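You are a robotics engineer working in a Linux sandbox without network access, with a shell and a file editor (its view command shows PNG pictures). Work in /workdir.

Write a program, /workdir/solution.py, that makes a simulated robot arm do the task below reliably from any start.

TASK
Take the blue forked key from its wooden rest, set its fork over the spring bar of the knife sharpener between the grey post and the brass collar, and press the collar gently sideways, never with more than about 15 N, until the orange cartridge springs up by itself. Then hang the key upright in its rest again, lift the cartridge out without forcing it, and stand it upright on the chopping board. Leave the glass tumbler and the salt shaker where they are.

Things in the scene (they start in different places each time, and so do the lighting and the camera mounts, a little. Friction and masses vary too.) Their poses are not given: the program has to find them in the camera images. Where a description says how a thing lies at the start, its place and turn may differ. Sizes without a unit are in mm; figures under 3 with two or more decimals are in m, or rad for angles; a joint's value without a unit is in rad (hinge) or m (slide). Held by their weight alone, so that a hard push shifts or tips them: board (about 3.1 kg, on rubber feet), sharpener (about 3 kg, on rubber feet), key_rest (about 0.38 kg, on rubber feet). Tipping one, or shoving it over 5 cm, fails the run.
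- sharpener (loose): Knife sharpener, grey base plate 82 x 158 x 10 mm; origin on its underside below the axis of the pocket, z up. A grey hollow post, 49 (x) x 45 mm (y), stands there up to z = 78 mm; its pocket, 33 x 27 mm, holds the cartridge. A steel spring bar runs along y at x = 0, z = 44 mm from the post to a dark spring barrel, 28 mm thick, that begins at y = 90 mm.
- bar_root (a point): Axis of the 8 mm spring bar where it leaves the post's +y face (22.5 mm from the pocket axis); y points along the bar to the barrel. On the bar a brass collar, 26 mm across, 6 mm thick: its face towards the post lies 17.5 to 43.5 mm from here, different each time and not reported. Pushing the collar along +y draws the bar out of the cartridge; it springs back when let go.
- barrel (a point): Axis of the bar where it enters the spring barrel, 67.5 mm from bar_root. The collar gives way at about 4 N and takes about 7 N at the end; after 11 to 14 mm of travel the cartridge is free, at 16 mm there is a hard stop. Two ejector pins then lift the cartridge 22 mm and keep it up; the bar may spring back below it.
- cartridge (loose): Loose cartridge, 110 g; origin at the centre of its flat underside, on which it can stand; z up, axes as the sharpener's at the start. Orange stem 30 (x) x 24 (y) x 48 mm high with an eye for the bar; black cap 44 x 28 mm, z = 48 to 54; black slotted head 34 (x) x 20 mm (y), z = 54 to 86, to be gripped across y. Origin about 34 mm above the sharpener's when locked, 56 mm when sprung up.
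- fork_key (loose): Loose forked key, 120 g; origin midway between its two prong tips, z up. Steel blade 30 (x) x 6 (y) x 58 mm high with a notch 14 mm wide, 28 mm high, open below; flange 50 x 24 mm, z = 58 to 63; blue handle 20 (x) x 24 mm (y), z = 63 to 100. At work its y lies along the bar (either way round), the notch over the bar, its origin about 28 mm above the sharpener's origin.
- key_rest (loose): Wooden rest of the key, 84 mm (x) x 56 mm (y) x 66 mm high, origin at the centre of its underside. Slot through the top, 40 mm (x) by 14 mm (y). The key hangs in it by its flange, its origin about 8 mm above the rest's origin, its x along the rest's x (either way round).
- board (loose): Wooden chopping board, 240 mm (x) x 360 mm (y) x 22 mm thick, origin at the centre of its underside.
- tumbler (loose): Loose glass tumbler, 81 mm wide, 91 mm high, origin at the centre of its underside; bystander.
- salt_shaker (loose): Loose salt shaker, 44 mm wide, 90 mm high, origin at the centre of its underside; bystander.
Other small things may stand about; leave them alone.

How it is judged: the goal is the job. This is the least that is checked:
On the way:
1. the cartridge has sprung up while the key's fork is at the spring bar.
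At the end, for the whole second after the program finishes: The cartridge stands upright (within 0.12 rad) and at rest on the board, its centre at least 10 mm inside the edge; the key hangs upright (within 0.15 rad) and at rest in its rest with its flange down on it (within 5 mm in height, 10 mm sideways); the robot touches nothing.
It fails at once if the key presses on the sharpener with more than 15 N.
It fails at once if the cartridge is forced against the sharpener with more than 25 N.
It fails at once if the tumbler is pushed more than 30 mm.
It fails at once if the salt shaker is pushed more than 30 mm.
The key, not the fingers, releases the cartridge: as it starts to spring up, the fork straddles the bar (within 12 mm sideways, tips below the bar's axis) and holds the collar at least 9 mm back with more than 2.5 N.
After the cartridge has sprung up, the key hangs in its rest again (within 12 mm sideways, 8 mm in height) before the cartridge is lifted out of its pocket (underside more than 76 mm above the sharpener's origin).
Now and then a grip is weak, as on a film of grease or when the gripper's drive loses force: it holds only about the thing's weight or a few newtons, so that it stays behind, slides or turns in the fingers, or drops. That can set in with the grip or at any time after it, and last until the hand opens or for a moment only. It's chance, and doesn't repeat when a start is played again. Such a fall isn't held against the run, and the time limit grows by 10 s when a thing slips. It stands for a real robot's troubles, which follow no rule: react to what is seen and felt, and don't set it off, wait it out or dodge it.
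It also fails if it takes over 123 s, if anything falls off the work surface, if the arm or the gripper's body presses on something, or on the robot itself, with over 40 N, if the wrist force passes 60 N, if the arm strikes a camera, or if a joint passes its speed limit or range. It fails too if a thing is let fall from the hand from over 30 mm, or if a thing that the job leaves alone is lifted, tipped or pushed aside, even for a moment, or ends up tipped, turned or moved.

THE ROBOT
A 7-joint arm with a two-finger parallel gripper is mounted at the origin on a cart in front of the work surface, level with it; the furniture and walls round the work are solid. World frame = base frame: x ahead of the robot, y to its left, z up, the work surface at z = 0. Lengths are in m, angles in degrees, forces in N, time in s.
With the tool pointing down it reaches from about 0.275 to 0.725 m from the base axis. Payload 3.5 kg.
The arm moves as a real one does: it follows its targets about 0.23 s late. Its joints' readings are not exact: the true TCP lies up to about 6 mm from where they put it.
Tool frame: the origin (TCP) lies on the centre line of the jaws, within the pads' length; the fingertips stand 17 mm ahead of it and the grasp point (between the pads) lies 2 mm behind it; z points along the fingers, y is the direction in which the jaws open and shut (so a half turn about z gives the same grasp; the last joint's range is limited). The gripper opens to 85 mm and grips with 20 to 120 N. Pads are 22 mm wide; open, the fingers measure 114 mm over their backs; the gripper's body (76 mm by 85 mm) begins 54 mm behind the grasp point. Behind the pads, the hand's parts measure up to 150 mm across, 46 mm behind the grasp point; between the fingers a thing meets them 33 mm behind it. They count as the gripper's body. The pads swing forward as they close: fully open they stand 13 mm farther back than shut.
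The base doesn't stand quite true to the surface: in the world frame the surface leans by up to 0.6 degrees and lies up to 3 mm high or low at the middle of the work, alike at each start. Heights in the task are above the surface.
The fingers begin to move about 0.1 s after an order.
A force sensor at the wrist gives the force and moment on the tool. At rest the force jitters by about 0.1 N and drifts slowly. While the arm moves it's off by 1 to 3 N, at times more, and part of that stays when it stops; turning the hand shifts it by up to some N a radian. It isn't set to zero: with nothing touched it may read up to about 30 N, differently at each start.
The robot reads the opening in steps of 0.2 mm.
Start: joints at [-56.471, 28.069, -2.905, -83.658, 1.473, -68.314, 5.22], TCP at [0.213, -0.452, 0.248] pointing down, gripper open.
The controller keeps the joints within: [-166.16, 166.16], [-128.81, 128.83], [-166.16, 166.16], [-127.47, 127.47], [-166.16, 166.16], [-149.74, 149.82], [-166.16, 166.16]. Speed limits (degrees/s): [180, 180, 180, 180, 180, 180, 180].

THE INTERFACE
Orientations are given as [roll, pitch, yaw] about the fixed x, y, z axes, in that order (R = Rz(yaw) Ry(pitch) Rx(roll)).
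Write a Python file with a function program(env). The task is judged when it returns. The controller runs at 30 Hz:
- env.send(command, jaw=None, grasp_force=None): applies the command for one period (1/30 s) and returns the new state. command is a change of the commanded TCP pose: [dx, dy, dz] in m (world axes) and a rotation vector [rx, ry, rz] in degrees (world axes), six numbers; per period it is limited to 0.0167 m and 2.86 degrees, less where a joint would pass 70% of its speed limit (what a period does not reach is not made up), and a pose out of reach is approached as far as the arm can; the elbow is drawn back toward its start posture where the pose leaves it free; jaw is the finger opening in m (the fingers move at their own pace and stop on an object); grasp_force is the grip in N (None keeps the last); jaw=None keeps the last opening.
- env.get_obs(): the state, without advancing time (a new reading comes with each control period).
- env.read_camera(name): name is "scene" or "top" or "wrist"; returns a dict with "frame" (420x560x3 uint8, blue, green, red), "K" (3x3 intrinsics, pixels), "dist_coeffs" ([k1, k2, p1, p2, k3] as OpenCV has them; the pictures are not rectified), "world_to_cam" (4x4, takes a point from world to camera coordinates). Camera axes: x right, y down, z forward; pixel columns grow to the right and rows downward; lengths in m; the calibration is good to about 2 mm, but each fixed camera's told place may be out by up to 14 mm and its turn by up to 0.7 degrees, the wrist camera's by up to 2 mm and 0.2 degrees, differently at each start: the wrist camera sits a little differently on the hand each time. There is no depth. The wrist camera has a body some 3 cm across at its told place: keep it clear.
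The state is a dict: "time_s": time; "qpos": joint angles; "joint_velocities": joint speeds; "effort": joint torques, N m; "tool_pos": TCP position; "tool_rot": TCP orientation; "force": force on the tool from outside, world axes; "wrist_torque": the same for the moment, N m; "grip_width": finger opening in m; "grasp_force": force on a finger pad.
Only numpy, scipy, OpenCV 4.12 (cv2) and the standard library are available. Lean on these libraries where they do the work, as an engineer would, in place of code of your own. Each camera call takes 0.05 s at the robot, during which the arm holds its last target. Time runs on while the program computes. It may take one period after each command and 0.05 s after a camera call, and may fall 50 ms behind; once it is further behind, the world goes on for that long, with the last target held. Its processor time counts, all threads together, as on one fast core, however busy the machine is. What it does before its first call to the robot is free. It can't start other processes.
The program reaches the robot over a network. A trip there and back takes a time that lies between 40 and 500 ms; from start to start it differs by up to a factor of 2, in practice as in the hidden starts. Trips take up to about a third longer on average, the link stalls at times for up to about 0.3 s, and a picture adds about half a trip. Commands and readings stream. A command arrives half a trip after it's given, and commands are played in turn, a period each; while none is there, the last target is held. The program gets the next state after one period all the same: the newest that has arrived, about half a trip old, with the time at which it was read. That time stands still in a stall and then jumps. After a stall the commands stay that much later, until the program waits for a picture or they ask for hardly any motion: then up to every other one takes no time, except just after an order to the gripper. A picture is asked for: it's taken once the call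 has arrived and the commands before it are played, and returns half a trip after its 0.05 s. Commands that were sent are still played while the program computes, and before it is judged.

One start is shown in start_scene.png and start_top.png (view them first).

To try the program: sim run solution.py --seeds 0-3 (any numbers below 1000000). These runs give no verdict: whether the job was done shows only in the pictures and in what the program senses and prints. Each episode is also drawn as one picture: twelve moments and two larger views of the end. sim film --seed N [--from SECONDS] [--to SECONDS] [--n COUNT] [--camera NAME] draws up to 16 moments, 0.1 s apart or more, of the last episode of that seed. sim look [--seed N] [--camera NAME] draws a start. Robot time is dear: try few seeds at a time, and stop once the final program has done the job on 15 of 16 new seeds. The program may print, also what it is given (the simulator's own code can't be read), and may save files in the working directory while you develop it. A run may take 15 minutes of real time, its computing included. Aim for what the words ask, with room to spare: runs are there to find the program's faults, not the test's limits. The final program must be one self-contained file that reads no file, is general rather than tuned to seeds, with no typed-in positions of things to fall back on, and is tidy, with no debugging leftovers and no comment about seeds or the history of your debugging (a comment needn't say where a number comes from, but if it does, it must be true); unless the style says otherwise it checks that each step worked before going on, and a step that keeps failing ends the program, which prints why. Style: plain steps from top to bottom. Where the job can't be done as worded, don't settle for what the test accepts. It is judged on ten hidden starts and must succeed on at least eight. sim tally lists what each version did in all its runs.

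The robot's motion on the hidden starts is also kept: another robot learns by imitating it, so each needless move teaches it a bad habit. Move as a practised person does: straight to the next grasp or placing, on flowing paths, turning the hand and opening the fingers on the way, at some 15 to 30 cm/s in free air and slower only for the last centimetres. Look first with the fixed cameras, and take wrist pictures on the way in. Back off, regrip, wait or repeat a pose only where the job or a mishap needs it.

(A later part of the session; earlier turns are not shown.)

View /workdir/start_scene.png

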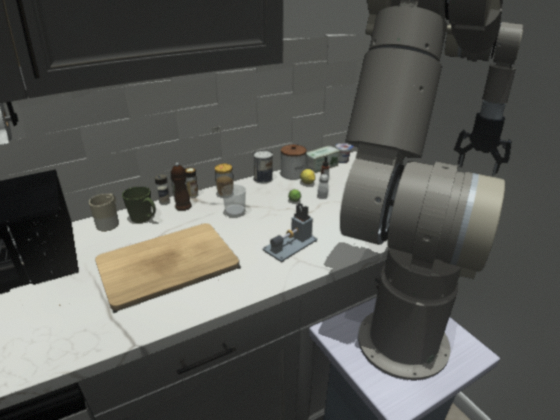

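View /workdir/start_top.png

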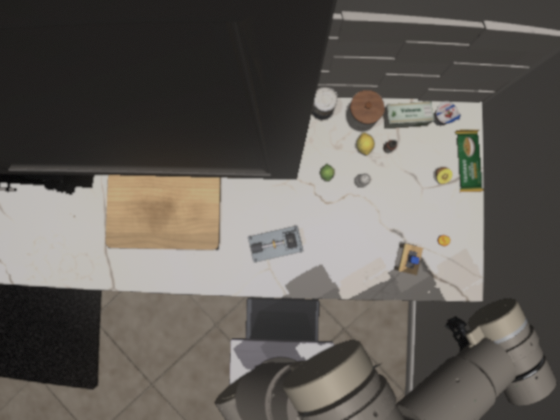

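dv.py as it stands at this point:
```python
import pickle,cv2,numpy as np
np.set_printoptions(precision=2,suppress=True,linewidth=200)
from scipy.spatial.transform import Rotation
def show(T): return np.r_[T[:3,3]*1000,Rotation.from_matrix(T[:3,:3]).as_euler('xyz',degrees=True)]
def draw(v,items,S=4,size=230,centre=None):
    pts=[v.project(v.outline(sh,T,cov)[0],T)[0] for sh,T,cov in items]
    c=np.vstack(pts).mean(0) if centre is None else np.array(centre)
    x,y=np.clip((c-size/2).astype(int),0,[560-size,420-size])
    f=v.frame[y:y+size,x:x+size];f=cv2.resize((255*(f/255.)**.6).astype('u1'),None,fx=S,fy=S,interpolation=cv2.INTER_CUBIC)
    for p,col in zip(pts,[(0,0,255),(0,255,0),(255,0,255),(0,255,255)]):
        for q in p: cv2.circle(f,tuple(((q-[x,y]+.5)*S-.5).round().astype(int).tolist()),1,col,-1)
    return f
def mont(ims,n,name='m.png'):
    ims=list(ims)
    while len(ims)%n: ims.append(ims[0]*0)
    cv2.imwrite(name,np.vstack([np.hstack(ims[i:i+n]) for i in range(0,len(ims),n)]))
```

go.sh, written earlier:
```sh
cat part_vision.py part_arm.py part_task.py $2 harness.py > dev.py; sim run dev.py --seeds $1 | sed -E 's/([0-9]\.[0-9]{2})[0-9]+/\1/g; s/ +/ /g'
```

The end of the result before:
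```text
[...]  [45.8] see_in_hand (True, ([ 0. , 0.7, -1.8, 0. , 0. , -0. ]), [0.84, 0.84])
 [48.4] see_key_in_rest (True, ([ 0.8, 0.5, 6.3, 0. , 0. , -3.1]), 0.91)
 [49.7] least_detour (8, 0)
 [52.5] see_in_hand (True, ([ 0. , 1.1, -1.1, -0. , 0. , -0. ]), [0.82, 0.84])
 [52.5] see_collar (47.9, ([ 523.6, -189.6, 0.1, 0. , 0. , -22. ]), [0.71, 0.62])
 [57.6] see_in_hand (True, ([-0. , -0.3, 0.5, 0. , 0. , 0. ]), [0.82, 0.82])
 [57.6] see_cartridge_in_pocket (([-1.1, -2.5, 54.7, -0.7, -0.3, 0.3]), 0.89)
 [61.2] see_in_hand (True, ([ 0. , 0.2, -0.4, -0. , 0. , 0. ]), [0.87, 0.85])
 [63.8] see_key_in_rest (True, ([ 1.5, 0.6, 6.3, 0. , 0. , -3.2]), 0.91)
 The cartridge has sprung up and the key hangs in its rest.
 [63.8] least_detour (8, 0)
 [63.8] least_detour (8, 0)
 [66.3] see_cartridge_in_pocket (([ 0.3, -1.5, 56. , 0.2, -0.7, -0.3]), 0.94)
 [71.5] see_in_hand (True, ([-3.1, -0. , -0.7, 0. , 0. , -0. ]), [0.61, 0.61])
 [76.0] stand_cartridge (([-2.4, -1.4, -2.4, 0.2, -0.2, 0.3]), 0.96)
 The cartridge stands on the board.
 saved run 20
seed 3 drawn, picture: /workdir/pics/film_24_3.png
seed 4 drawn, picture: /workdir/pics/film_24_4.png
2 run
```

```bash
cd /workdir; python3 -c "
from dv import *
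log,pics=pickle.load(open('data/run21.pkl','rb'))
for c,o,j in log[::8]:
  if 44<o['time_s']<55 or 69<o['time_s']<86: print(round(o['time_s'],2),o['tool_pos']*1000,o['tool_rot'].round(),o['force'],round(o['grip_width']*1000,1),round(o['grasp_force'],1))
mont([cv2.putText((255*(c['frame']/255.)**.7).astype('u1'),str(o['time_s']),(5,20),0,.7,(0,0,255),2) for n,c,o,k in pics[3:]],4)
log,pics=pickle.load(open('data/run20.pkl','rb'))
print([(round(o['time_s'],1),round(o['grasp_force'])) for c,o,j in log[::3] if 43<o['time_s']<45 or 5.5<o['time_s']<6.6])
"
```

View /workdir/m.png

```text
44.32 [ 543.07 -410.71  190.46] [-180.  -50.  -90.] [ 8.88 -0.67 -0.94] 18.6 50.7
44.58 [ 542.62 -410.83  188.69] [180. -50. -89.] [ 8.59 -0.71 -0.84] 18.6 50.7
44.86 [ 543.74 -407.1   186.21] [-180.  -49.  -89.] [ 8.98 -0.63 -1.02] 18.6 50.8
45.55 [ 543.05 -406.05  184.84] [-180.  -49.  -90.] [ 8.73 -0.88 -1.04] 18.6 50.8
45.83 [ 543.19 -406.04  184.72] [-180.  -49.  -90.] [ 8.75 -0.74 -1.1 ] 18.6 50.8
46.08 [ 543.88 -405.93  183.66] [-180.  -49.  -90.] [ 8.4  -0.68 -0.9 ] 18.6 50.8
46.37 [ 547.88 -404.87  176.32] [-180.  -49.  -90.] [ 8.86 -0.46 -0.8 ] 18.6 50.8
46.63 [ 549.98 -404.42  169.67] [-180.  -49.  -89.] [ 8.55 -0.96 -0.83] 18.6 50.8
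46.85 [ 549.77 -404.47  167.45] [180. -49. -89.] [ 9.01 -0.88 -0.87] 18.6 50.8
47.17 [ 550.02 -404.42  167.78] [-180.  -49.  -90.] [ 9.08 -0.69 -0.95] 18.6 50.8
47.41 [ 550.04 -404.41  167.18] [-180.  -49.  -90.] [ 8.93 -0.62 -1.  ] 18.6 50.8
47.68 [ 550.04 -404.41  165.86] [-180.  -49.  -90.] [ 8.87 -0.86 -0.87] 18.6 50.8
47.97 [ 550.05 -404.4   164.46] [-180.  -49.  -90.] [ 9.02 -0.78 -0.95] 18.6 50.8
48.23 [ 550.06 -404.4   163.18] [-180.  -49.  -90.] [ 8.92 -0.68 -0.96] 18.6 50.8
48.5 [ 550.06 -404.4   161.8 ] [-180.  -49.  -90.] [ 8.95 -0.5  -0.95] 18.6 50.8
48.76 [ 550.06 -404.4   160.51] [-180.  -49.  -90.] [ 8.78 -0.51 -0.75] 18.6 50.8
49.03 [ 549.87 -404.47  159.13] [-180.  -49.  -89.] [ 8.4  -0.59 -0.74] 18.6 50.8
49.29 [ 549.88 -404.48  157.87] [-180.  -49.  -90.] [ 7.99 -0.8  -0.19] 18.6 50.8
49.57 [ 549.91 -404.47  156.49] [-180.  -49.  -90.] [ 7.74 -0.78 -0.04] 18.6 50.8
49.79 [ 549.92 -404.45  155.38] [-180.  -49.  -90.] [ 7.45 -0.71  0.08] 18.6 50.8
50.11 [ 549.97 -404.51  154.15] [-180.  -49.  -90.] [ 6.41 -0.93  0.41] 18.6 50.9
50.37 [ 550.81 -404.15  145.21] [-180.  -49.  -90.] [ 7.47 -0.45 -0.21] 18.6 50.8
50.62 [ 550.63 -404.14  131.93] [-180.  -49.  -90.] [ 8.79 -0.62 -0.46] 18.6 50.8
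50.9 [ 550.37 -404.26  118.29] [-180.  -49.  -90.] [ 8.55 -0.48 -1.02] 18.6 50.7
51.12 [ 550.05 -404.32  111.03] [-180.  -49.  -89.] [ 8.85 -0.6  -0.74] 18.6 50.7
51.42 [ 550.01 -404.4   109.68] [-180.  -49.  -89.] [ 8.86 -0.65 -0.82] 18.6 50.7
51.68 [ 549.68 -404.43  108.58] [180. -49. -89.] [ 8.87 -0.77 -1.02] 18.6 50.7
51.95 [ 550.01 -404.4   108.36] [-180.  -49.  -89.] [ 8.88 -0.66 -1.01] 18.6 50.7
52.23 [ 550.09 -404.37  107.43] [-180.  -49.  -90.] [ 8.9  -0.67 -0.97] 18.6 50.7
52.5 [ 550.21 -404.36  106.59] [-180.  -49.  -90.] [ 8.83 -0.59 -0.92] 18.6 50.7
52.75 [ 550.3  -404.37  105.9 ] [-180.  -49.  -90.] [ 8.57 -0.71 -0.58] 18.6 50.8
53.03 [ 550.29 -404.37  104.69] [-180.  -49.  -90.] [ 8.65 -0.64 -1.03] 18.6 50.8
53.28 [ 550.2  -404.33  103.27] [-180.  -49.  -90.] [ 8.92 -0.66 -1.03] 18.6 50.7
53.52 [ 550.16 -404.43  102.58] [-180.  -49.  -90.] [8.36 0.19 0.79] 18.6 51.0
53.8 [ 550.22 -404.66  102.35] [-180.  -49.  -90.] [7.32 2.35 7.21] 18.6 51.7
54.1 [ 550.28 -404.62  101.24] [-180.  -49.  -89.] [ 9.21 -0.11 -0.07] 23.4 0.0
54.36 [ 550.16 -404.48  102.51] [-180.  -49.  -89.] [ 9.04 -0.69  0.39] 50.0 0.0
54.61 [ 548.27 -403.25  104.96] [180. -49. -90.] [ 8.63 -1.59  0.02] 50.0 0.0
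54.9 [ 550.41 -381.12  124.39] [-180.  -49.  -90.] [ 8.87 -0.36  0.48] 50.0 0.0
69.22 [ 544.19 -426.38  183.12] [180. -20. -89.] [ 8.96 -0.3  -0.92] 19.4 49.4
69.91 [ 542.23 -430.18  176.46] [180. -20. -90.] [ 9.   -0.22 -0.87] 19.4 49.4
70.21 [ 543.18 -429.78  176.85] [-180.  -20.  -90.] [ 9.15 -0.32 -0.76] 19.4 49.4
70.47 [ 543.73 -429.9   176.48] [-180.  -20.  -89.] [ 9.02 -0.26 -0.59] 19.4 49.4
70.74 [ 545.64 -430.72  169.41] [-180.  -20.  -89.] [ 8.8  -0.39 -0.57] 19.4 49.4
70.98 [ 547.05 -431.59  163.1 ] [-180.  -20.  -89.] [ 9.17 -0.42 -0.84] 19.4 49.4
71.28 [ 547.77 -432.22  161.07] [-180.  -20.  -89.] [ 9.05 -0.57 -0.86] 19.4 49.4
71.54 [ 547.23 -431.85  160.17] [-180.  -20.  -90.] [ 8.78 -0.52 -0.68] 19.4 49.4
71.79 [ 547.1  -431.78  159.64] [-180.  -20.  -90.] [ 8.91 -0.51 -0.85] 19.4 49.4
72.08 [ 547.27 -431.83  158.47] [-180.  -20.  -90.] [ 8.78 -0.56 -0.51] 19.4 49.4
72.34 [ 547.12 -431.77  157.45] [-180.  -20.  -89.] [ 8.78 -0.55 -0.65] 19.4 49.4
72.59 [ 547.08 -431.74  156.23] [-180.  -20.  -89.] [ 8.76 -0.42 -0.45] 19.4 49.4
72.87 [ 547.09 -431.75  154.88] [-180.  -20.  -89.] [ 8.76 -0.38 -0.51] 19.4 49.4
73.12 [ 547.09 -431.75  153.59] [-180.  -20.  -89.] [ 8.87 -0.58 -0.72] 19.4 49.4
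73.4 [ 547.09 -431.75  152.22] [-180.  -20.  -89.] [ 8.83 -0.66 -0.82] 19.4 49.4
73.67 [ 547.09 -431.75  150.88] [-180.  -20.  -89.] [ 9.01 -0.66 -0.6 ] 19.4 49.4
73.93 [ 547.15 -431.88  149.95] [-180.  -20.  -89.] [8.21 0.43 2.3 ] 19.4 49.7
74.21 [ 547.2  -432.61  149.51] [-180.  -20.  -90.] [7.51 0.76 8.48] 19.4 50.8
74.47 [ 547.19 -433.02  149.35] [-180.  -20.  -90.] [ 7.16  0.69 10.88] 19.4 51.2
74.72 [ 544.95 -431.58  150.71] [180. -20. -89.] [ 8.64 -0.7  -1.37] 19.4 49.0
74.97 [ 547.42 -431.25  162.1 ] [-180.  -20.  -89.] [ 9.   -0.58 -0.7 ] 19.4 49.0
75.27 [ 547.39 -430.99  164.87] [-180.  -20.  -90.] [ 9.13 -0.89 -1.07] 19.4 49.0
75.54 [ 547.44 -428.16  162.97] [-180.  -20.  -90.] [ 8.77 -0.59 -0.8 ] 19.4 49.0
75.81 [ 547.2  -427.73  160.57] [-180.  -20.  -90.] [ 8.81 -0.59 -0.78] 19.4 49.0
76.04 [ 547.13 -427.83  160.17] [-180.  -20.  -89.] [ 8.75 -0.82 -0.69] 19.4 49.0
76.33 [ 546.99 -427.68  159.15] [-180.  -20.  -89.] [ 9.1  -0.61 -0.78] 19.4 49.0
76.58 [ 547.04 -427.76  158.04] [-180.  -20.  -89.] [ 8.92 -0.32 -0.64] 19.4 49.0
76.88 [ 547.05 -427.69  156.5 ] [-180.  -20.  -90.] [ 8.68 -0.36 -0.79] 19.4 49.0
77.14 [ 547.05 -427.74  155.26] [-180.  -20.  -89.] [ 8.9 -0.5 -0.6] 19.4 49.0
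77.39 [ 547.04 -427.79  154.03] [-180.  -20.  -89.] [ 8.88 -0.41 -0.72] 19.4 49.0
77.65 [ 547.05 -427.69  152.68] [-180.  -20.  -90.] [ 8.8  -0.66 -0.75] 19.4 49.0
77.94 [ 547.05 -427.74  151.26] [-180.  -20.  -89.] [ 8.64 -0.68 -0.87] 19.4 49.0
78.19 [ 547.07 -427.82  150.13] [-180.  -20.  -89.] [ 8.56 -0.28  0.46] 19.4 49.1
78.47 [ 547.16 -428.29  149.62] [-180.  -20.  -90.] [7.21 1.16 7.19] 19.4 50.1
78.71 [ 547.17 -428.81  149.44] [-180.  -20.  -90.] [ 7.01  1.36 10.35] 19.4 50.6
79.01 [ 544.74 -427.55  150.9 ] [180. -20. -89.] [ 8.19 -1.03 -1.01] 19.4 49.0
79.26 [ 547.21 -427.45  161.99] [-180.  -20.  -89.] [ 9.08 -0.5  -0.46] 19.4 49.0
79.55 [ 547.04 -428.45  164.55] [-180.  -20.  -89.] [ 8.8  -0.13 -0.96] 19.4 49.0
79.79 [ 547.42 -433.99  165.35] [-180.  -20.  -90.] [ 9.3  -0.46 -0.66] 19.4 49.0
80.08 [ 547.31 -435.36  160.75] [-180.  -20.  -89.] [ 8.71 -0.48 -0.78] 19.4 49.0
80.32 [ 547.74 -435.58  160.39] [-180.  -20.  -89.] [ 8.67 -0.28 -0.84] 19.4 49.0
80.6 [ 547.89 -435.67  160.16] [-180.  -20.  -89.] [ 8.81 -0.5  -0.77] 19.4 49.0
80.88 [ 547.56 -435.37  158.5 ] [-180.  -20.  -89.] [ 8.64 -0.43 -1.04] 19.4 49.0
81.15 [ 547.08 -435.84  157.43] [-180.  -20.  -90.] [ 8.61 -0.57 -1.01] 19.4 49.0
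81.39 [ 546.91 -436.02  156.23] [-180.  -20.  -90.] [ 8.75 -0.48 -0.68] 19.4 49.0
81.65 [ 546.76 -436.19  154.95] [-180.  -20.  -90.] [ 8.65 -0.43 -0.74] 19.4 49.0
81.94 [ 547.02 -435.88  153.49] [-180.  -20.  -90.] [ 8.62 -0.59 -0.74] 19.4 49.0
82.21 [ 547.12 -435.75  152.17] [-180.  -20.  -89.] [ 8.83 -0.82 -0.65] 19.4 49.0
82.48 [ 547.13 -435.74  150.8 ] [-180.  -20.  -89.] [ 8.85 -0.45 -0.55] 19.4 49.0
82.72 [ 547.16 -436.04  149.87] [-180.  -20.  -89.] [ 8.74 -1.35 -0.09] 19.4 49.0
82.98 [ 547.01 -436.31  148.65] [-180.  -20.  -90.] [ 8.84 -1.72  0.62] 19.4 49.1
83.17 [ 547.07 -436.34  147.93] [-180.  -20.  -89.] [ 8.94 -2.6   1.42] 19.4 49.4
83.54 [ 547.14 -436.41  145.11] [-180.  -20.  -89.] [ 8.95 -3.38  2.36] 19.4 49.6
83.81 [ 547.14 -435.85  135.02] [-180.  -20.  -89.] [ 8.55 -3.97  2.54] 19.4 49.6
83.89 [ 547.08 -435.72  130.88] [-180.  -20.  -89.] [ 8.85 -3.48  2.58] 19.4 49.6
84.33 [ 546.96 -435.23  109.75] [-180.  -20.  -90.] [ 9.05 -3.62  1.92] 19.4 49.4
84.6 [ 547.1  -435.59  103.26] [-180.  -20.  -90.] [ 8.83 -3.31  2.17] 19.4 49.4
84.87 [ 547.14 -435.72  102.12] [-180.  -20.  -89.] [ 8.55 -3.06  2.21] 19.4 49.4
85.14 [ 547.19 -435.93  101.45] [-180.  -20.  -89.] [ 8.73 -3.28  2.28] 19.4 49.4
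85.38 [ 547.17 -436.14  100.69] [-180.  -20.  -89.] [ 8.9  -3.74  2.95] 19.4 49.5
85.66 [ 547.09 -435.66   99.16] [180. -20. -89.] [ 8.79 -3.43  2.25] 19.4 49.5
85.89 [ 547.14 -435.78   98.58] [-180.  -20.  -89.] [ 8.   -1.86  5.24] 19.4 49.9
[(5.7, 0), (5.7, 0), (5.8, 71), (5.9, 70), (6.0, 50), (6.1, 21), (6.3, 21), (6.3, 21), (6.5, 21), (6.5, 21), (43.1, 0), (43.2, 0), (43.3, 0), (43.4, 0), (43.5, 0), (43.6, 68), (43.7, 69), (43.8, 69), (43.9, 69), (43.9, 69), (44.1, 69), (44.1, 69), (44.3, 68), (44.4, 69), (44.5, 12), (44.6, 73), (44.6, 73), (44.8, 73), (44.9, 73), (45.0, 73)]
```

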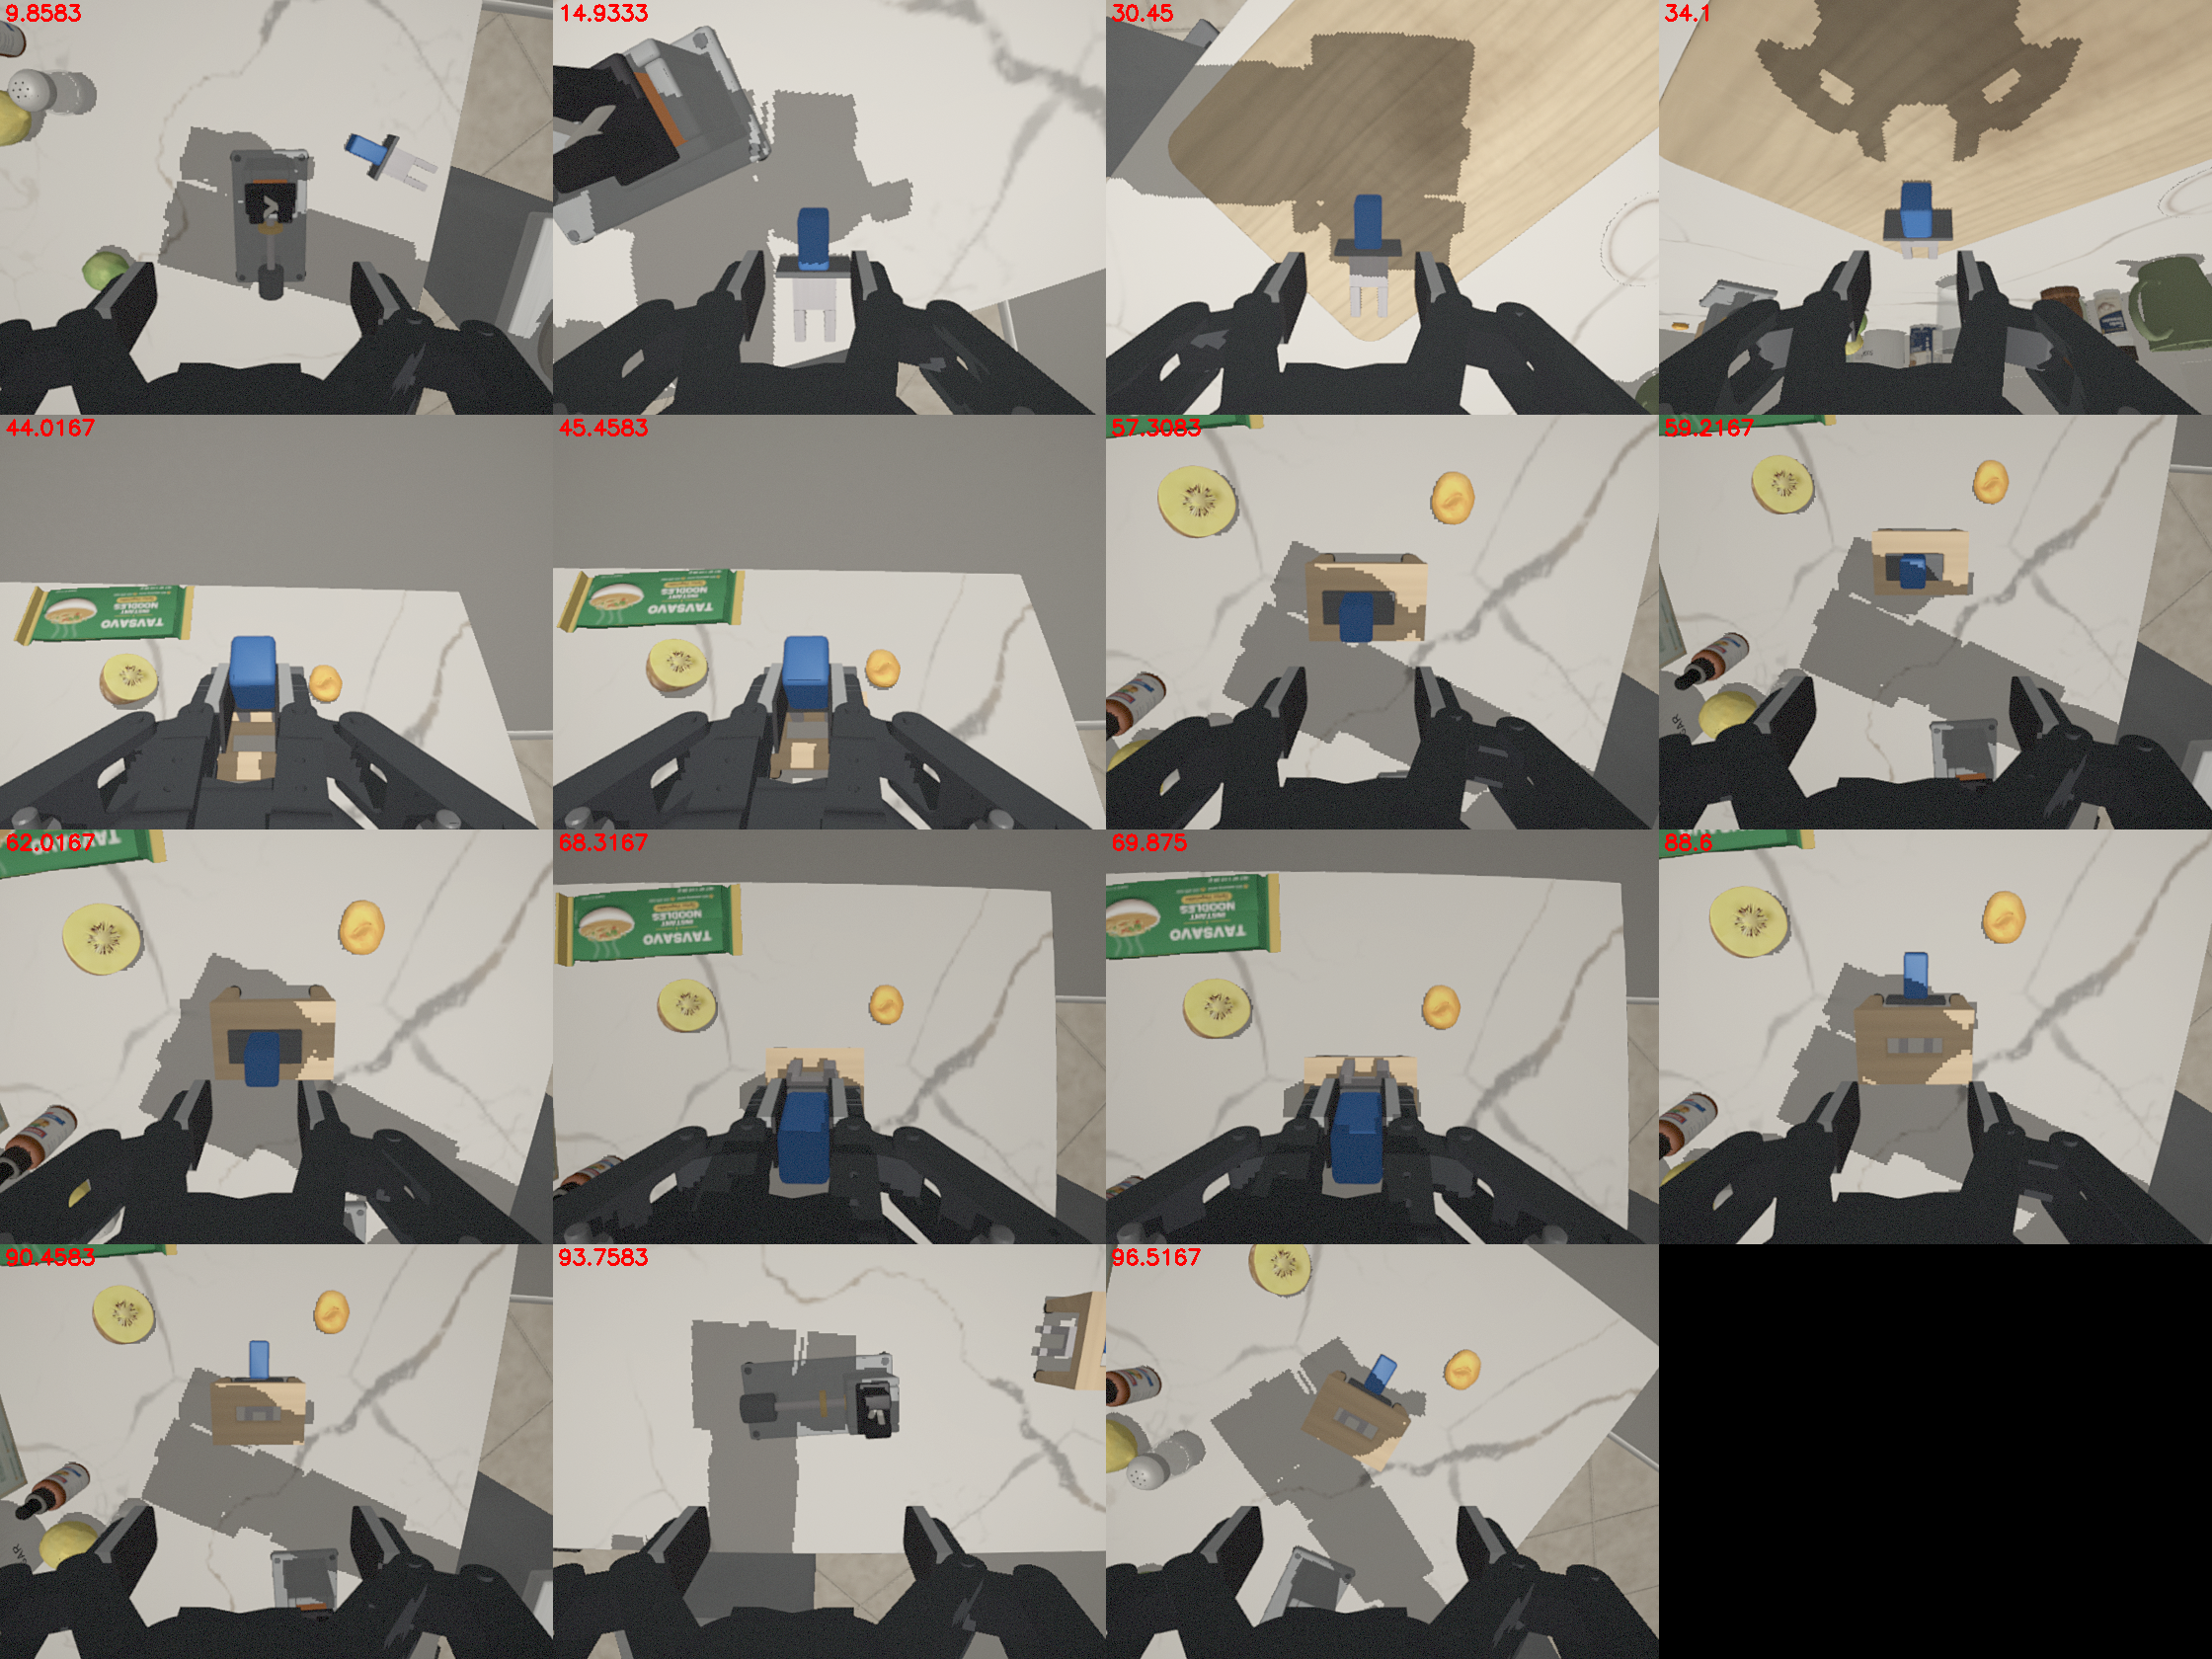

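```bash
cd /workdir && wc -l part_*.py && cat part_task.py
```

```bash
cd /workdir && cat part_vision.py
```

```bash
cd /workdir && cat part_arm.py; cat go.sh trace.py harness.py inj_base.py injA.py t5.py; sim tally
```

```text
  161 part_arm.py
  524 part_task.py
  392 part_vision.py
 1077 total


# ------------------------------------------------------------------ the job

TRIES = 5
SEEN = 0.5                                          # least match at which a thing counts as seen
FOUND = 0.6                                         # the same, for a thing that may lie anywhere
STANDING = (10, 10, 6, 0.2, 0.2, 5)                 # doubt about the pose of a thing that stands on the counter
HIGH = 0.24                                         # TCP height at which a carried thing passes over everything
LEANS, BOWS = range(0, 27, 2), (0, 0.04, 0.08, 0.12)

KEY_GRASP = pose(z=87 * MM, roll=180, yaw=-90)      # across the key's x, which keeps the fingers clear of the cartridge
KEY_GRIP, CARTRIDGE_GRIP = 70, 25                   # N
FORK_HEIGHT, BAR_HEIGHT = 30 * MM, 44 * MM
STROKE = 16.8 * MM                                  # as commanded; the arm yields about 2 mm of it
PUSH_LIMIT = 9.5                                    # N
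SENSOR_TO_COLLAR = 0.26                             # the wrist moment over this lever gives the push, more cleanly than the force


def cartridge_grasp(lean):
    return pose(z=80 * MM, pitch=-lean) @ pose(roll=180)


class Job:
    """What is known about the scene, and the steps of the job."""

    def __init__(self, env):
        self.arm = Arm(env)
        top = View(env.read_camera("top"))
        self.rest = survey_rest(top)
        self.sharpener = survey_sharpener(top, self.rest)
        self.board, self.board_shape = survey_board(top)
        self.cabinet = survey_cabinet(top)
        self.key_seat = None        # where the key hangs
        self.stand = None           # where the cartridge is to stand
        self.grasp = None           # the tool's pose in the frame of the thing in the hand
        self.loose = None           # the pose of the key or cartridge, when it is neither in the hand nor in its holder
        self.sprung = False

    # -------------------------------------------------------------- where the arm can go

    def reachable(self, *tools):
        """Can the arm pass through these tool poses, inside its joint ranges and clear of the wall cabinet?"""
        angles, wrists, axes = postures(*interpolate(np.arange(len(tools)), tools, np.linspace(0, len(tools) - 1, 6 * len(tools))))
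        if np.any((angles < [15, -140, 15, -155]) | (angles > [124, 140, 135, 155])) or np.abs(np.diff(angles, axis=0)).max() > 90:
            return False
        if wrists[:, 1].min() < START[1] - 0.06:
            return False
        housing = np.vstack([wrists + apply(pose(yaw=swivel), axes * along + np.cross(axes, UP) * WRIST_RADIUS)
                             for along in np.linspace(*WRIST_HOUSING, 6) for swivel in (-7, 7)])
        return not np.all(housing[:, :2] > self.cabinet[:2, 3] - 0.02, axis=1).any()

    def least_detour(self, path, leans=LEANS):
        """The least lean of the hand and bow of the way, both towards the robot, that make the poses path(lean, bow) reachable."""
        for lean, bow in sorted(itertools.product(leans, BOWS), key=lambda detour: detour[0] + 80 * detour[1]):
            if self.reachable(*path(lean, bow)):
                return lean, bow
        raise Failure("the arm cannot get there past the wall cabinet")

    def route(self, start, goal):
        """Legs from any tool pose to any other, high over the things; None if there is no way."""
        up, over = at_height(start, HIGH), at_height(goal, HIGH)
        x, y, _ = (up + over)[:3, 3] / 2
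        vias = [pose(0.9 * x, 0.9 * y, HIGH, roll=180, yaw=yaw) for yaw in range(-180, 180, 45)]
        vias.sort(key=lambda via: np.linalg.norm(turn_between(up, via)) + np.linalg.norm(turn_between(via, over)))
        for tools in [[up, over, goal]] + [[up, via, over, goal] for via in vias]:
            if self.reachable(*tools):
                return [(tool, 0.2) for tool in tools]
        return None

    def travel(self, goal):
        legs = self.route(self.arm.target, goal)
        if legs is None:
            raise Failure("the arm has no way to where it must go")
        self.arm.move(*legs)

    # -------------------------------------------------------------- what the wrist camera sees

    def see_key_in_rest(self, view):
        key, match = view.locate([HANDLE, FLANGE], [self.rest @ pose(z=KEY_IN_REST)], 14, (4, 4, 4, 0.5, 0.5, 5), view.hand)
        if match < 0.65 or np.abs(apply(inv(self.rest), key[:3, 3]) - UP * KEY_IN_REST).max() > 7 * MM:
            return False
        self.key_seat = level(key)
        return True

    def see_cartridge_in_pocket(self, view):
        """The cartridge's pose, or None if it is not in its pocket."""
        guesses = [self.sharpener @ pose(z=z) for z in (LOCKED, SPRUNG)]
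        cartridge, match = view.locate(CARTRIDGE, guesses, 16, (3, 3, 3, 2, 2, 3), view.hand + [(SHARPENER, self.sharpener)], 2)
        return cartridge if match > SEEN and distance(cartridge, self.sharpener) < 10 * MM else None

    def see_in_hand(self, view, shape, may_have_turned=False):
        """Measure how a thing sits between the pads; returns whether it is still as it was last seen."""
        def score(T):
            return (view.match(shape[:2], T, view.hand) + view.match(shape, T, view.hand)) / 2

        def find(slides, turns, turn_doubt):
            guesses = [view.tool @ pose(z=slide * MM, pitch=turn) @ inv(self.grasp) for slide in slides for turn in turns]
            return view.locate(shape, guesses, 16, (3, 3, 3, *np.abs(self.grasp[:3, 1]) * turn_doubt), view.hand, 3)[0]

        straight, askew = find((0, -6, 6, 12, 18, 24), [0], 0), find((0, 8, 16), range(-32, 33, 8), 4)
        thing = askew if score(askew) > score(straight) + (0 if may_have_turned else 0.06) else straight
        if score(thing) < 0.4:
            raise Failure("the thing in the hand cannot be made out")
        off_centre = apply(inv(view.tool) @ thing, UP * 0.06)[1]
        if shape is KEY and thing is straight:      # the fingers centre the key, so this is the wrist camera's error
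            self.arm.camera_correction = pose(y=-off_centre) @ self.arm.camera_correction
            view.camera = view.tool @ self.arm.camera_correction @ self.arm.camera_mount
        before, self.grasp = self.grasp, inv(thing) @ view.tool @ pose(y=off_centre)
        return thing is straight and np.linalg.norm((self.grasp - before)[:3, 3]) < 6 * MM

    # -------------------------------------------------------------- the key

    def above_rest(self):
        return at_height(self.rest @ pose(y=0.015) @ KEY_GRASP, 0.17)

    def find_key(self):
        """Fly to the rest with the fingers opening, and measure it and the key from above."""
        arm = self.arm
        arm.jaw = 20 * MM + FINGER_ROOM
        arm.move((self.above_rest(), FAST))
        view = arm.look()
        rest, match = view.locate(REST + raised([HANDLE, FLANGE], KEY_IN_REST), [self.rest], 60, STANDING, view.hand)
        if match < SEEN:
            raise Failure("the key's rest is not where the top camera put it")
        error = (rest - self.rest)[:3, 3] * [1, 1, 0]       # of the top camera, so it applies to all that it saw
        self.sharpener, self.board, self.cabinet = (shifted(T, error) for T in (self.sharpener, self.board, self.cabinet))
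        self.rest = level(rest)
        if not self.see_key_in_rest(view):
            raise Failure("the key does not hang in its rest")

    def take_key(self):
        self.grasp = KEY_GRASP
        grip = self.key_seat @ KEY_GRASP
        self.arm.move((at_height(grip, min(grip[2, 3] + 0.03, self.arm.target[2, 3])), 0.15), (grip, 0.08))
        self.arm.grip(KEY_GRIP, 20 * MM)

    def fork_at(self, along, lift, lean):
        """Tool pose for the fork `along` the bar, drawn back by `lift`, and rolled about the bar by `lean`."""
        return self.sharpener @ pose(y=along, z=BAR_HEIGHT, pitch=-lean) @ pose(z=FORK_HEIGHT - BAR_HEIGHT + lift) @ self.grasp

    def release_cartridge(self):
        """Carry the key to the sharpener, press the collar, and bring the key back over its rest."""
        arm, taken_at = self.arm, self.arm.target

        def way_there(lean, bow):
            hover = self.fork_at(0.052, 0.12, lean)
            return arch(taken_at, hover, 0.175, hover[2, 3], bow)

        lean, bow = self.least_detour(lambda lean, bow: waypoints(way_there(lean, bow)) + [self.fork_at(0.08, 0, lean)])
        weak = arm.move(*way_there(lean, bow), until=arm.grip_is_weak)
        if weak and arm.target[2, 3] < taken_at[2, 3] + 0.05:
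            print("The grip gave way while the key was still in its slot: taking it anew.")
            arm.open_fingers()
            arm.move((taken_at, 0.1))
            self.check_key_hangs(arm.look())
            return

        if not weak and self.see_in_hand(view := arm.look(), KEY) and not arm.grip_is_weak():
            self.key_seat = level(taken_at @ inv(self.grasp))
            touch = self.see_collar(view) - 3 * MM
            along = touch - 5 * MM
            arm.move((self.fork_at(along, 0.07, lean), 0.15), (self.fork_at(along, 0.03, lean), 0.12), (self.fork_at(along, 0, lean), 0.06))
            self.press_collar(touch, along, lean)
            way_out = [(self.fork_at(touch - 2 * MM, lift, lean), speed) for lift, speed in ((0, 0.05), (0.03, 0.1), (0.11, 0.18))]
        else:
            print("The grip on the key is not sound: hanging it up to take it anew.")
            way_out = [(arm.target, FAST)]
        top = (pose(z=0.17) @ self.grasp)[2, 3]
        arm.move(*way_out, *arch(way_out[-1][0], shifted(self.key_seat @ self.grasp, UP * 0.09), top - 0.025, top, bow))

    def see_collar(self, view):
        """Measure the sharpener; returns how far along the bar the collar's face is."""
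        covers = view.hand + [(KEY, view.tool @ inv(self.grasp))]
        sharpener, match = view.locate(SHARPENER + raised([CAP], LOCKED), [self.sharpener], 24, STANDING, covers)
        guesses = [sharpener @ pose(y=y * MM) for y in range(39, 68, 2)]
        collar, collar_match = view.locate(COLLAR, guesses, 0, (0, 3, 0, 0, 0, 0), covers, 2)
        if match < SEEN or collar_match < 0.25:
            raise Failure("the sharpener's bar and collar cannot be made out")
        self.sharpener = level(sharpener)
        return (inv(sharpener) @ collar)[1, 3]

    def press_collar(self, touch, along, lean):
        """Push through the collar's stroke, counted from where it is felt, until the cartridge is seen to be up."""
        arm = self.arm
        arm.hold(0.2)
        unloaded, felt = arm.torque, None
        for stroke in STROKE + np.arange(3) * 1.5 * MM:
            while True:
                push = (unloaded - arm.torque) @ self.sharpener[:3, 0] / SENSOR_TO_COLLAR
                reached = (inv(self.sharpener) @ arm.tool @ inv(self.grasp))[1, 3]
                if felt is None and push > 2 and reached > touch - 3 * MM:
                    felt = min(reached, touch + 2.5 * MM)
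                left = (touch if felt is None else felt) + stroke - along
                giving_way = push < 1.5 and reached > touch + 5 * MM
                if left <= 0 or push > PUSH_LIMIT or giving_way:
                    break
                along += np.clip(2 * left, 0.003, 0.015) * PERIOD
                arm.step(self.fork_at(along, 0, lean))
            view = arm.look(settle=0.4)
            sound = self.see_in_hand(view, KEY, may_have_turned=giving_way)
            cartridge = self.see_cartridge_in_pocket(view)
            self.sprung = cartridge is not None and (cartridge - self.sharpener)[2, 3] > (LOCKED + SPRUNG) / 2
            if self.sprung or not sound or giving_way or push > PUSH_LIMIT:
                break
        if not self.sprung:
            print("The cartridge has not sprung up.")

    def hang_key(self):
        """From above the rest: lower the key into the slot, let go, and see that it hangs."""
        arm = self.arm
        sound = self.see_in_hand(arm.look(settle=0), KEY, may_have_turned=tilt_of(self.grasp) < 179)
        if sound and np.allclose(self.grasp, KEY_GRASP, atol=6 * MM):
            seat = self.key_seat @ self.grasp
            arm.move((shifted(seat, UP * 0.07), 0.1), (shifted(seat, UP * 8 * MM), 0.1), (shifted(seat, UP * 0.5 * MM), 0.03))
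            arm.hold(0.2)
            arm.release()
            self.check_key_hangs(arm.look(settle=0))
        else:
            self.feel_key_into_rest()
            arm.release()
            arm.move((arm.target @ pose(z=-0.05), 0.12))
            self.look_for_key()

    def check_key_hangs(self, view):
        if not self.see_key_in_rest(view):
            self.arm.move((self.arm.target @ pose(z=-0.05), 0.12))
            raise Lost("it does not hang in its rest")

    def feel_key_into_rest(self):
        """Hang a key that sits askew or low in the fingers: by sight to the slot, then by touch."""
        arm = self.arm
        arm.move((shifted(self.key_seat @ self.grasp, UP * 0.08), 0.08))
        view = arm.look(settle=0.5)
        rest, match = view.locate(REST, [self.rest], 12, (4, 4, 2, 0.2, 0.2, 1), view.hand + [(KEY, view.tool @ inv(self.grasp))])
        centre = (rest if match > SEEN else self.rest)[:3, 3]
        slot = shifted(self.key_seat, (centre - self.key_seat[:3, 3]) * [1, 1, 0])
        for miss in (0, 4 * MM, -4 * MM):
            seat = slot @ pose(y=miss) @ self.grasp
            arm.move((shifted(seat, UP * 0.068), 0.04), (shifted(seat, UP * 0.063), 0.02))
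            arm.hold(0.3)
            if not arm.feel_down(shifted(seat, UP * 0.05), 0.005):
                arm.move((shifted(seat, UP * 5 * MM), 0.05))
                arm.hold(0.3)
                arm.feel_down(shifted(seat, -UP * 6 * MM), 0.004)
                return
            arm.move((shifted(seat, UP * 0.068), 0.04))
        raise Failure("the key does not go into its slot")

    # -------------------------------------------------------------- the cartridge

    def choose_stand(self):
        """The place well inside the board that is nearest to the sharpener."""
        room = np.maximum(self.board_shape[0].corners.max(0) - 0.085, 0)
        x, y, _ = apply(self.board, np.clip(apply(inv(self.board), self.sharpener[:3, 3]), -room, room))
        return pose(x, y, self.sharpener[2, 3] + BOARD_TOP, yaw=yaw_of(self.sharpener))

    def take_cartridge(self):
        """Turn the hand on the way to the cartridge, draw it straight up, and carry it over the board."""
        arm = self.arm

        def way_there(lean, bow):
            hover = self.sharpener @ pose(z=SPRUNG) @ cartridge_grasp(lean) @ pose(x=-0.01, z=-0.06)
            return arch(arm.target, hover, 0.14, hover[2, 3], bow)

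        def way_to_board(lean, bow):
            out = self.sharpener @ pose(z=SPRUNG + 0.025) @ cartridge_grasp(lean)
            return [(out, 0.06)] + arch(out, shifted(self.choose_stand() @ cartridge_grasp(lean), UP * 0.03), 0.172, 0.185, bow)

        lean, bow = self.least_detour(lambda *detour: waypoints(way_to_board(*detour)))
        lean, bow_there = self.least_detour(lambda *detour: waypoints(way_there(*detour)), range(lean, LEANS.stop, 2))
        self.grasp = cartridge_grasp(lean)
        arm.jaw = 20 * MM + FINGER_ROOM
        arm.move(*way_there(lean, bow_there))

        view = arm.look()
        cartridge = self.see_cartridge_in_pocket(view)
        if cartridge is None:
            raise Lost("it is not in its pocket")
        sharpener, match = view.locate(SHARPENER, [self.sharpener], 10, STANDING, view.hand + [(CARTRIDGE, cartridge)])
        if match < SEEN or (cartridge - sharpener)[2, 3] < (LOCKED + SPRUNG) / 2:
            raise Failure("the cartridge is not seen to stand free in its pocket")
        self.sharpener = at_height(level(sharpener), (sharpener[2, 3] + cartridge[2, 3] - SPRUNG) / 2)
        self.stand = self.choose_stand()
        grip = self.sharpener @ pose(z=SPRUNG) @ self.grasp
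        arm.move((grip @ pose(z=-0.028), 0.12), (grip, 0.08))
        arm.grip(CARTRIDGE_GRIP, 20 * MM)
        arm.move(*way_to_board(lean, bow))

    def stand_cartridge(self):
        """From above the board: lower the cartridge until the board is felt, let go, and see that it stands."""
        arm, as_taken = self.arm, self.grasp
        if self.see_in_hand(arm.look(settle=0), CARTRIDGE) and self.loose is None:
            self.grasp = as_taken
        seat = self.stand @ self.grasp
        arm.move((shifted(seat, UP * 0.02), 0.06), (shifted(seat, UP * (2 if self.grasp is as_taken else 5) * MM), 0.06))
        if not arm.feel_down(shifted(seat, -UP * 0.015), 0.0035):
            raise Failure("the board is not felt under the cartridge")
        arm.release()
        arm.move((arm.target @ pose(z=-0.06), 0.15))
        view = arm.look()
        cartridge, match = view.locate(CARTRIDGE, [self.stand], 20, (4, 4, 3, 3, 3, 4), view.hand)
        if match < FOUND or not self.stands_on_board(cartridge):
            raise Lost("it does not stand where it was put")
        self.loose = cartridge

    def stands_on_board(self, cartridge):
        above = at_height(cartridge, BOARD_TOP / 2)[:3, 3]
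        corners = above + 0.025 * np.array([(1, 0, 0), (-1, 0, 0), (0, 1, 0), (0, -1, 0)])
        return tilt_of(cartridge) < 12 and all(inside(self.board_shape, self.board, corner, 0) for corner in corners)

    # -------------------------------------------------------------- after a slip

    def look_for_key(self):
        """Is the key back in its rest? If not, find where it lies."""
        self.loose = None
        if distance(self.arm.tool, self.rest) < 0.09:
            self.arm.jaw = 20 * MM + FINGER_ROOM
            self.go_above(self.above_rest())
            if self.see_key_in_rest(self.arm.look()):
                return
        self.loose = self.search(KEY)

    def look_for_cartridge(self):
        """Find where the cartridge is; `loose` is None if that is its pocket."""
        self.loose = self.search(CARTRIDGE)
        if distance(self.loose, self.sharpener) < 10 * MM and tilt_of(self.loose) < 12:
            self.loose = None

    def go_above(self, goal):
        """Straight there if it is near and turned alike, else high over the things."""
        if distance(self.arm.target, goal) < 0.1 and np.linalg.norm(turn_between(self.arm.target, goal)) < 30:
            self.arm.move((at_height(self.arm.target, max(self.arm.target[2, 3], goal[2, 3])), 0.15), (goal, 0.15))
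        else:
            self.travel(goal)

    def search(self, shape):
        """Look down on the places where a dropped thing may be; returns its pose."""
        arm, lost_at = self.arm, self.arm.tool
        arm.jaw = 85 * MM
        for place, yaw in ((lost_at, np.clip(yaw_of(lost_at), -110, 30)), (self.sharpener @ pose(y=PLATE_MIDDLE), 0),
                           (self.rest, -60), (self.choose_stand(), 0)):
            def viewpoint(lean, bow):
                return pose(place[0, 3] - bow, place[1, 3], pitch=-lean) @ pose(z=HIGH, roll=180, yaw=yaw) @ pose(x=-0.02)

            self.go_above(viewpoint(*self.least_detour(lambda *detour: [viewpoint(*detour)] * 2)))
            thing, match = self.see_fallen(arm.look(settle=0.5), shape, lost_at)
            if match > FOUND:
                return thing
        raise Failure("the dropped thing is nowhere to be seen")

    def see_fallen(self, view, shape, lost_at):
        """Try every way of lying round the patches of the thing's colour; returns the best pose and its match."""
        covers = view.hand + [(SHARPENER[1:], self.sharpener), (REST, self.rest)]
        corners, doubt = np.vstack([part.corners for part in shape]), (3, 3, 3, 6, 6, 6)

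        def laid(T, part, pixel):
            """T moved so that the part's middle lies on the ray through the pixel, and the thing on the floor."""
            middle = apply(T, part.corners.mean(0))
            return shifted(T, view.on_plane(pixel, floor + middle[2] - apply(T, corners)[:, 2].min())[0] - middle)

        found = [(lost_at, 0.0)]
        if shape is CARTRIDGE and (cartridge := self.see_cartridge_in_pocket(view)) is not None:
            found.append((cartridge, view.match(shape, cartridge, covers)))
        elif shape is CARTRIDGE and self.stand is not None:
            found.append(view.locate(shape, [self.stand], 30, STANDING, covers))
        for part, tilts in [(HANDLE, (110, 90, 78, 60, 40, 20))] if shape is KEY else [(STEM, (100, 90, 80, 60)), (HEAD, (0,))]:
            pixels = sorted(view.patches(part, 0.03), key=lambda pixel: np.linalg.norm(view.on_plane(pixel, 0.03)[0, :2] - lost_at[:2, 3]))
            for pixel in pixels[:3]:
                if found[-1][1] > 0.8:
                    break
                floor = self.floor_at(view.on_plane(pixel, 0.02)[0])
                guesses = [laid(pose(roll=tilt, yaw=yaw) @ pose(yaw=spin), part, pixel)
                           for tilt, spin, yaw in itertools.product(tilts, (0, 90), range(0, 360, 12))]
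                T = view.locate(shape, guesses, 6, doubt, covers, 10)[0]
                for _ in range(2):
                    T, match = view.fit(shape, T, doubt, covers)
                    T = laid(T, part, view.project(part.corners.mean(0)[None], T)[0])
                found.append((T, match))
        return max(found, key=lambda one: one[1])

    def floor_at(self, point):
        """Height of what there is to lie on at a point."""
        for shape, T in ((self.board_shape, self.board), ([PLATE], self.sharpener)):
            if inside(shape, T, [point[0], point[1], T[2, 3] + 5 * MM], 0):
                return self.sharpener[2, 3] + shape[0].corners[:, 2].max()
        return self.sharpener[2, 3]

    def set_upright(self, shape, part, goals, force):
        """Take a fallen thing at a slant that lets the hand turn it upright, and carry it over one of the goals."""
        plan = self.plan_pick_up(self.loose, shape, part, goals)
        if plan is None:
            self.lay_on_board(shape, part, goals, force)
            plan = self.plan_pick_up(self.loose, shape, part, goals)
        if plan is None:
            raise Failure("the dropped thing cannot be turned upright")
        return self.pick_up(shape, part, force, *plan)

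    def lay_on_board(self, shape, part, goals, force):
        """Move a fallen thing that is awkward to take to the clear board, lying so that it can be turned upright from there."""
        arm, stand = self.arm, self.choose_stand()
        corners = np.vstack([each.corners for each in shape])
        places = []
        for yaw, (tilt, spin) in itertools.product((-45, 0, 45, 135, 180, 225), ((90, 0), (90, 90), (110, 90))):
            T = pose(roll=tilt, yaw=yaw) @ pose(yaw=spin)
            T = shifted(T, stand[:3, 3] - apply(T, part.corners.mean(0)) * [1, 1, 0] - UP * apply(T, corners)[:, 2].min())
            if self.plan_pick_up(T, shape, part, goals):
                places += [T, T @ pose(yaw=180)]
        plan = self.plan_pick_up(self.loose, shape, part, places) if places else None
        if plan is None:
            raise Failure("the dropped thing lies where the hand cannot take it")
        seat = self.pick_up(shape, part, force, *plan) @ self.grasp
        arm.move((shifted(seat, UP * 0.01), 0.08))
        arm.hold(0.3)
        arm.feel_down(shifted(seat, -UP * 0.01), 0.005)
        arm.release()
        arm.move((arm.target @ pose(z=-0.1), 0.15))
        self.loose, match = self.see_fallen(arm.look(settle=0.5), shape, seat)
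        if match < FOUND:
            raise Lost("it does not lie where it was put")

    def pick_up(self, shape, part, force, grip, width, goal):
        arm, thing = self.arm, self.loose
        self.grasp = inv(thing) @ grip
        arm.jaw = width + 20 * MM
        self.go_above(grip @ pose(z=-0.07))
        view = arm.look(settle=0.5)
        closer, match = view.locate(shape, [thing], 16, (3, 3, 3, 4, 4, 4), view.hand + [(SHARPENER[1:], self.sharpener)])
        if match > SEEN:
            shift = apply(closer, part.corners.mean(0)) - apply(thing, part.corners.mean(0))
            grip = turned(shifted(grip, shift * [1, 1, 0]), UP * turn_between(thing, closer)[2])
        arm.move((grip @ pose(z=-0.03), 0.08), (grip @ pose(z=-5 * MM), 0.04))
        arm.feel_down(grip, 0.006)
        arm.grip(force, width)
        arm.move((shifted(arm.target, UP * 0.03), 0.05))
        self.travel(shifted(goal @ self.grasp, UP * 0.09))
        return goal

    def plan_pick_up(self, thing, shape, part, goals):
        """The least slanted grip that the hand has room for, where the thing lies and at a goal: (grip, width, goal), or None."""
        obstacles = [(SHARPENER + [rod("brass", 26, 40, 72)], self.sharpener), ([box("wood", 84, 56, 0, 66)], self.rest),
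                     (self.board_shape, at_height(self.board, self.sharpener[2, 3])),
                     (raised(CARTRIDGE, SPRUNG), self.sharpener) if shape is KEY else (KEY, self.key_seat)]

        def has_room(tool, bulk):
            points = apply(tool, bulk)
            return points[:, 2].min() > self.sharpener[2, 3] + 3 * MM and not any(inside(*obstacle, points, 3 * MM) for obstacle in obstacles)

        def slant(tool):
            return 180 - tilt_of(tool)

        options = []
        for yaw, pitch in itertools.product((-90, 90, 0, 180), range(-120, 121, 10)):
            grasp = pose(z=part.corners[:, 2].max() - 8 * MM, roll=180, yaw=yaw) @ pose(pitch=pitch)
            worst = max(slant(thing @ grasp) + 10, min(slant(goal @ grasp) for goal in goals))
            if worst < 72 and abs((thing @ grasp)[2, 1]) < 0.5:
                options.append((worst, thing @ grasp, np.ptp(part.corners[:, 1 if yaw % 180 == 0 else 0])))
        for _, centred, width in sorted(options, key=lambda option: option[0]):
            bulk, opened = hand_bulk(width + 20 * MM), hand_bulk(width + FINGER_ROOM)
            grip = next((grip for rise in range(0, 17, 2) if has_room(grip := shifted(centred, UP * rise * MM), bulk)), None)
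            if grip is None or inside([shape[1]], thing, apply(grip, hand_bulk(width)), 0):
                continue
            if not has_room(grip @ pose(z=-0.04), bulk) or not self.route(self.arm.target, grip @ pose(z=-0.07)):
                continue
            grasp = inv(thing) @ grip
            for goal in sorted(goals, key=lambda goal: np.linalg.norm(turn_between(grip, goal @ grasp))):
                seat = goal @ grasp
                if (slant(seat) < 72 and has_room(shifted(seat, UP * 2 * MM), opened) and self.reachable(seat, seat @ pose(z=-0.06))
                        and self.route(grip, seat)):
                    return grip, width, goal
        return None

    def pick_up_key(self):
        goal = self.set_upright(KEY, HANDLE, [self.key_seat, self.key_seat @ pose(yaw=180)], 50)
        self.grasp = inv(self.key_seat) @ goal @ self.grasp         # the key is the same either way round

    def pick_up_cartridge(self):
        self.stand = self.set_upright(CARTRIDGE, HEAD, [self.choose_stand() @ pose(yaw=yaw) for yaw in range(0, 360, 30)], CARTRIDGE_GRIP)


def do_job(env):
    job = Job(env)
    job.find_key()

    for _ in range(TRIES):
        try:
            if job.loose is None:
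                job.take_key()
                job.release_cartridge()
            else:
                job.pick_up_key()
            if job.arm.held_width:
                job.hang_key()
        except Lost as why:
            print(f"Looking for the key: {why}.")
            job.look_for_key()
        if job.sprung and job.loose is None:
            break
    else:
        raise Failure("the key could not be hung up again" if job.sprung else "the cartridge could not be released")
    print("The cartridge has sprung up and the key hangs in its rest.")

    for _ in range(TRIES):
        try:
            if job.loose is None:
                job.take_cartridge()
            else:
                job.pick_up_cartridge()
            job.stand_cartridge()
        except Lost as why:
            print(f"Looking for the cartridge: {why}.")
            job.look_for_cartridge()
        if job.loose is not None and job.stands_on_board(job.loose):
            break
    else:
        raise Failure("the cartridge could not be stood on the board")
    print("The cartridge stands on the board.")


def program(env):
    try:
        do_job(env)
    except Failure as why:
        print(f"Stopped: {why}.")
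```

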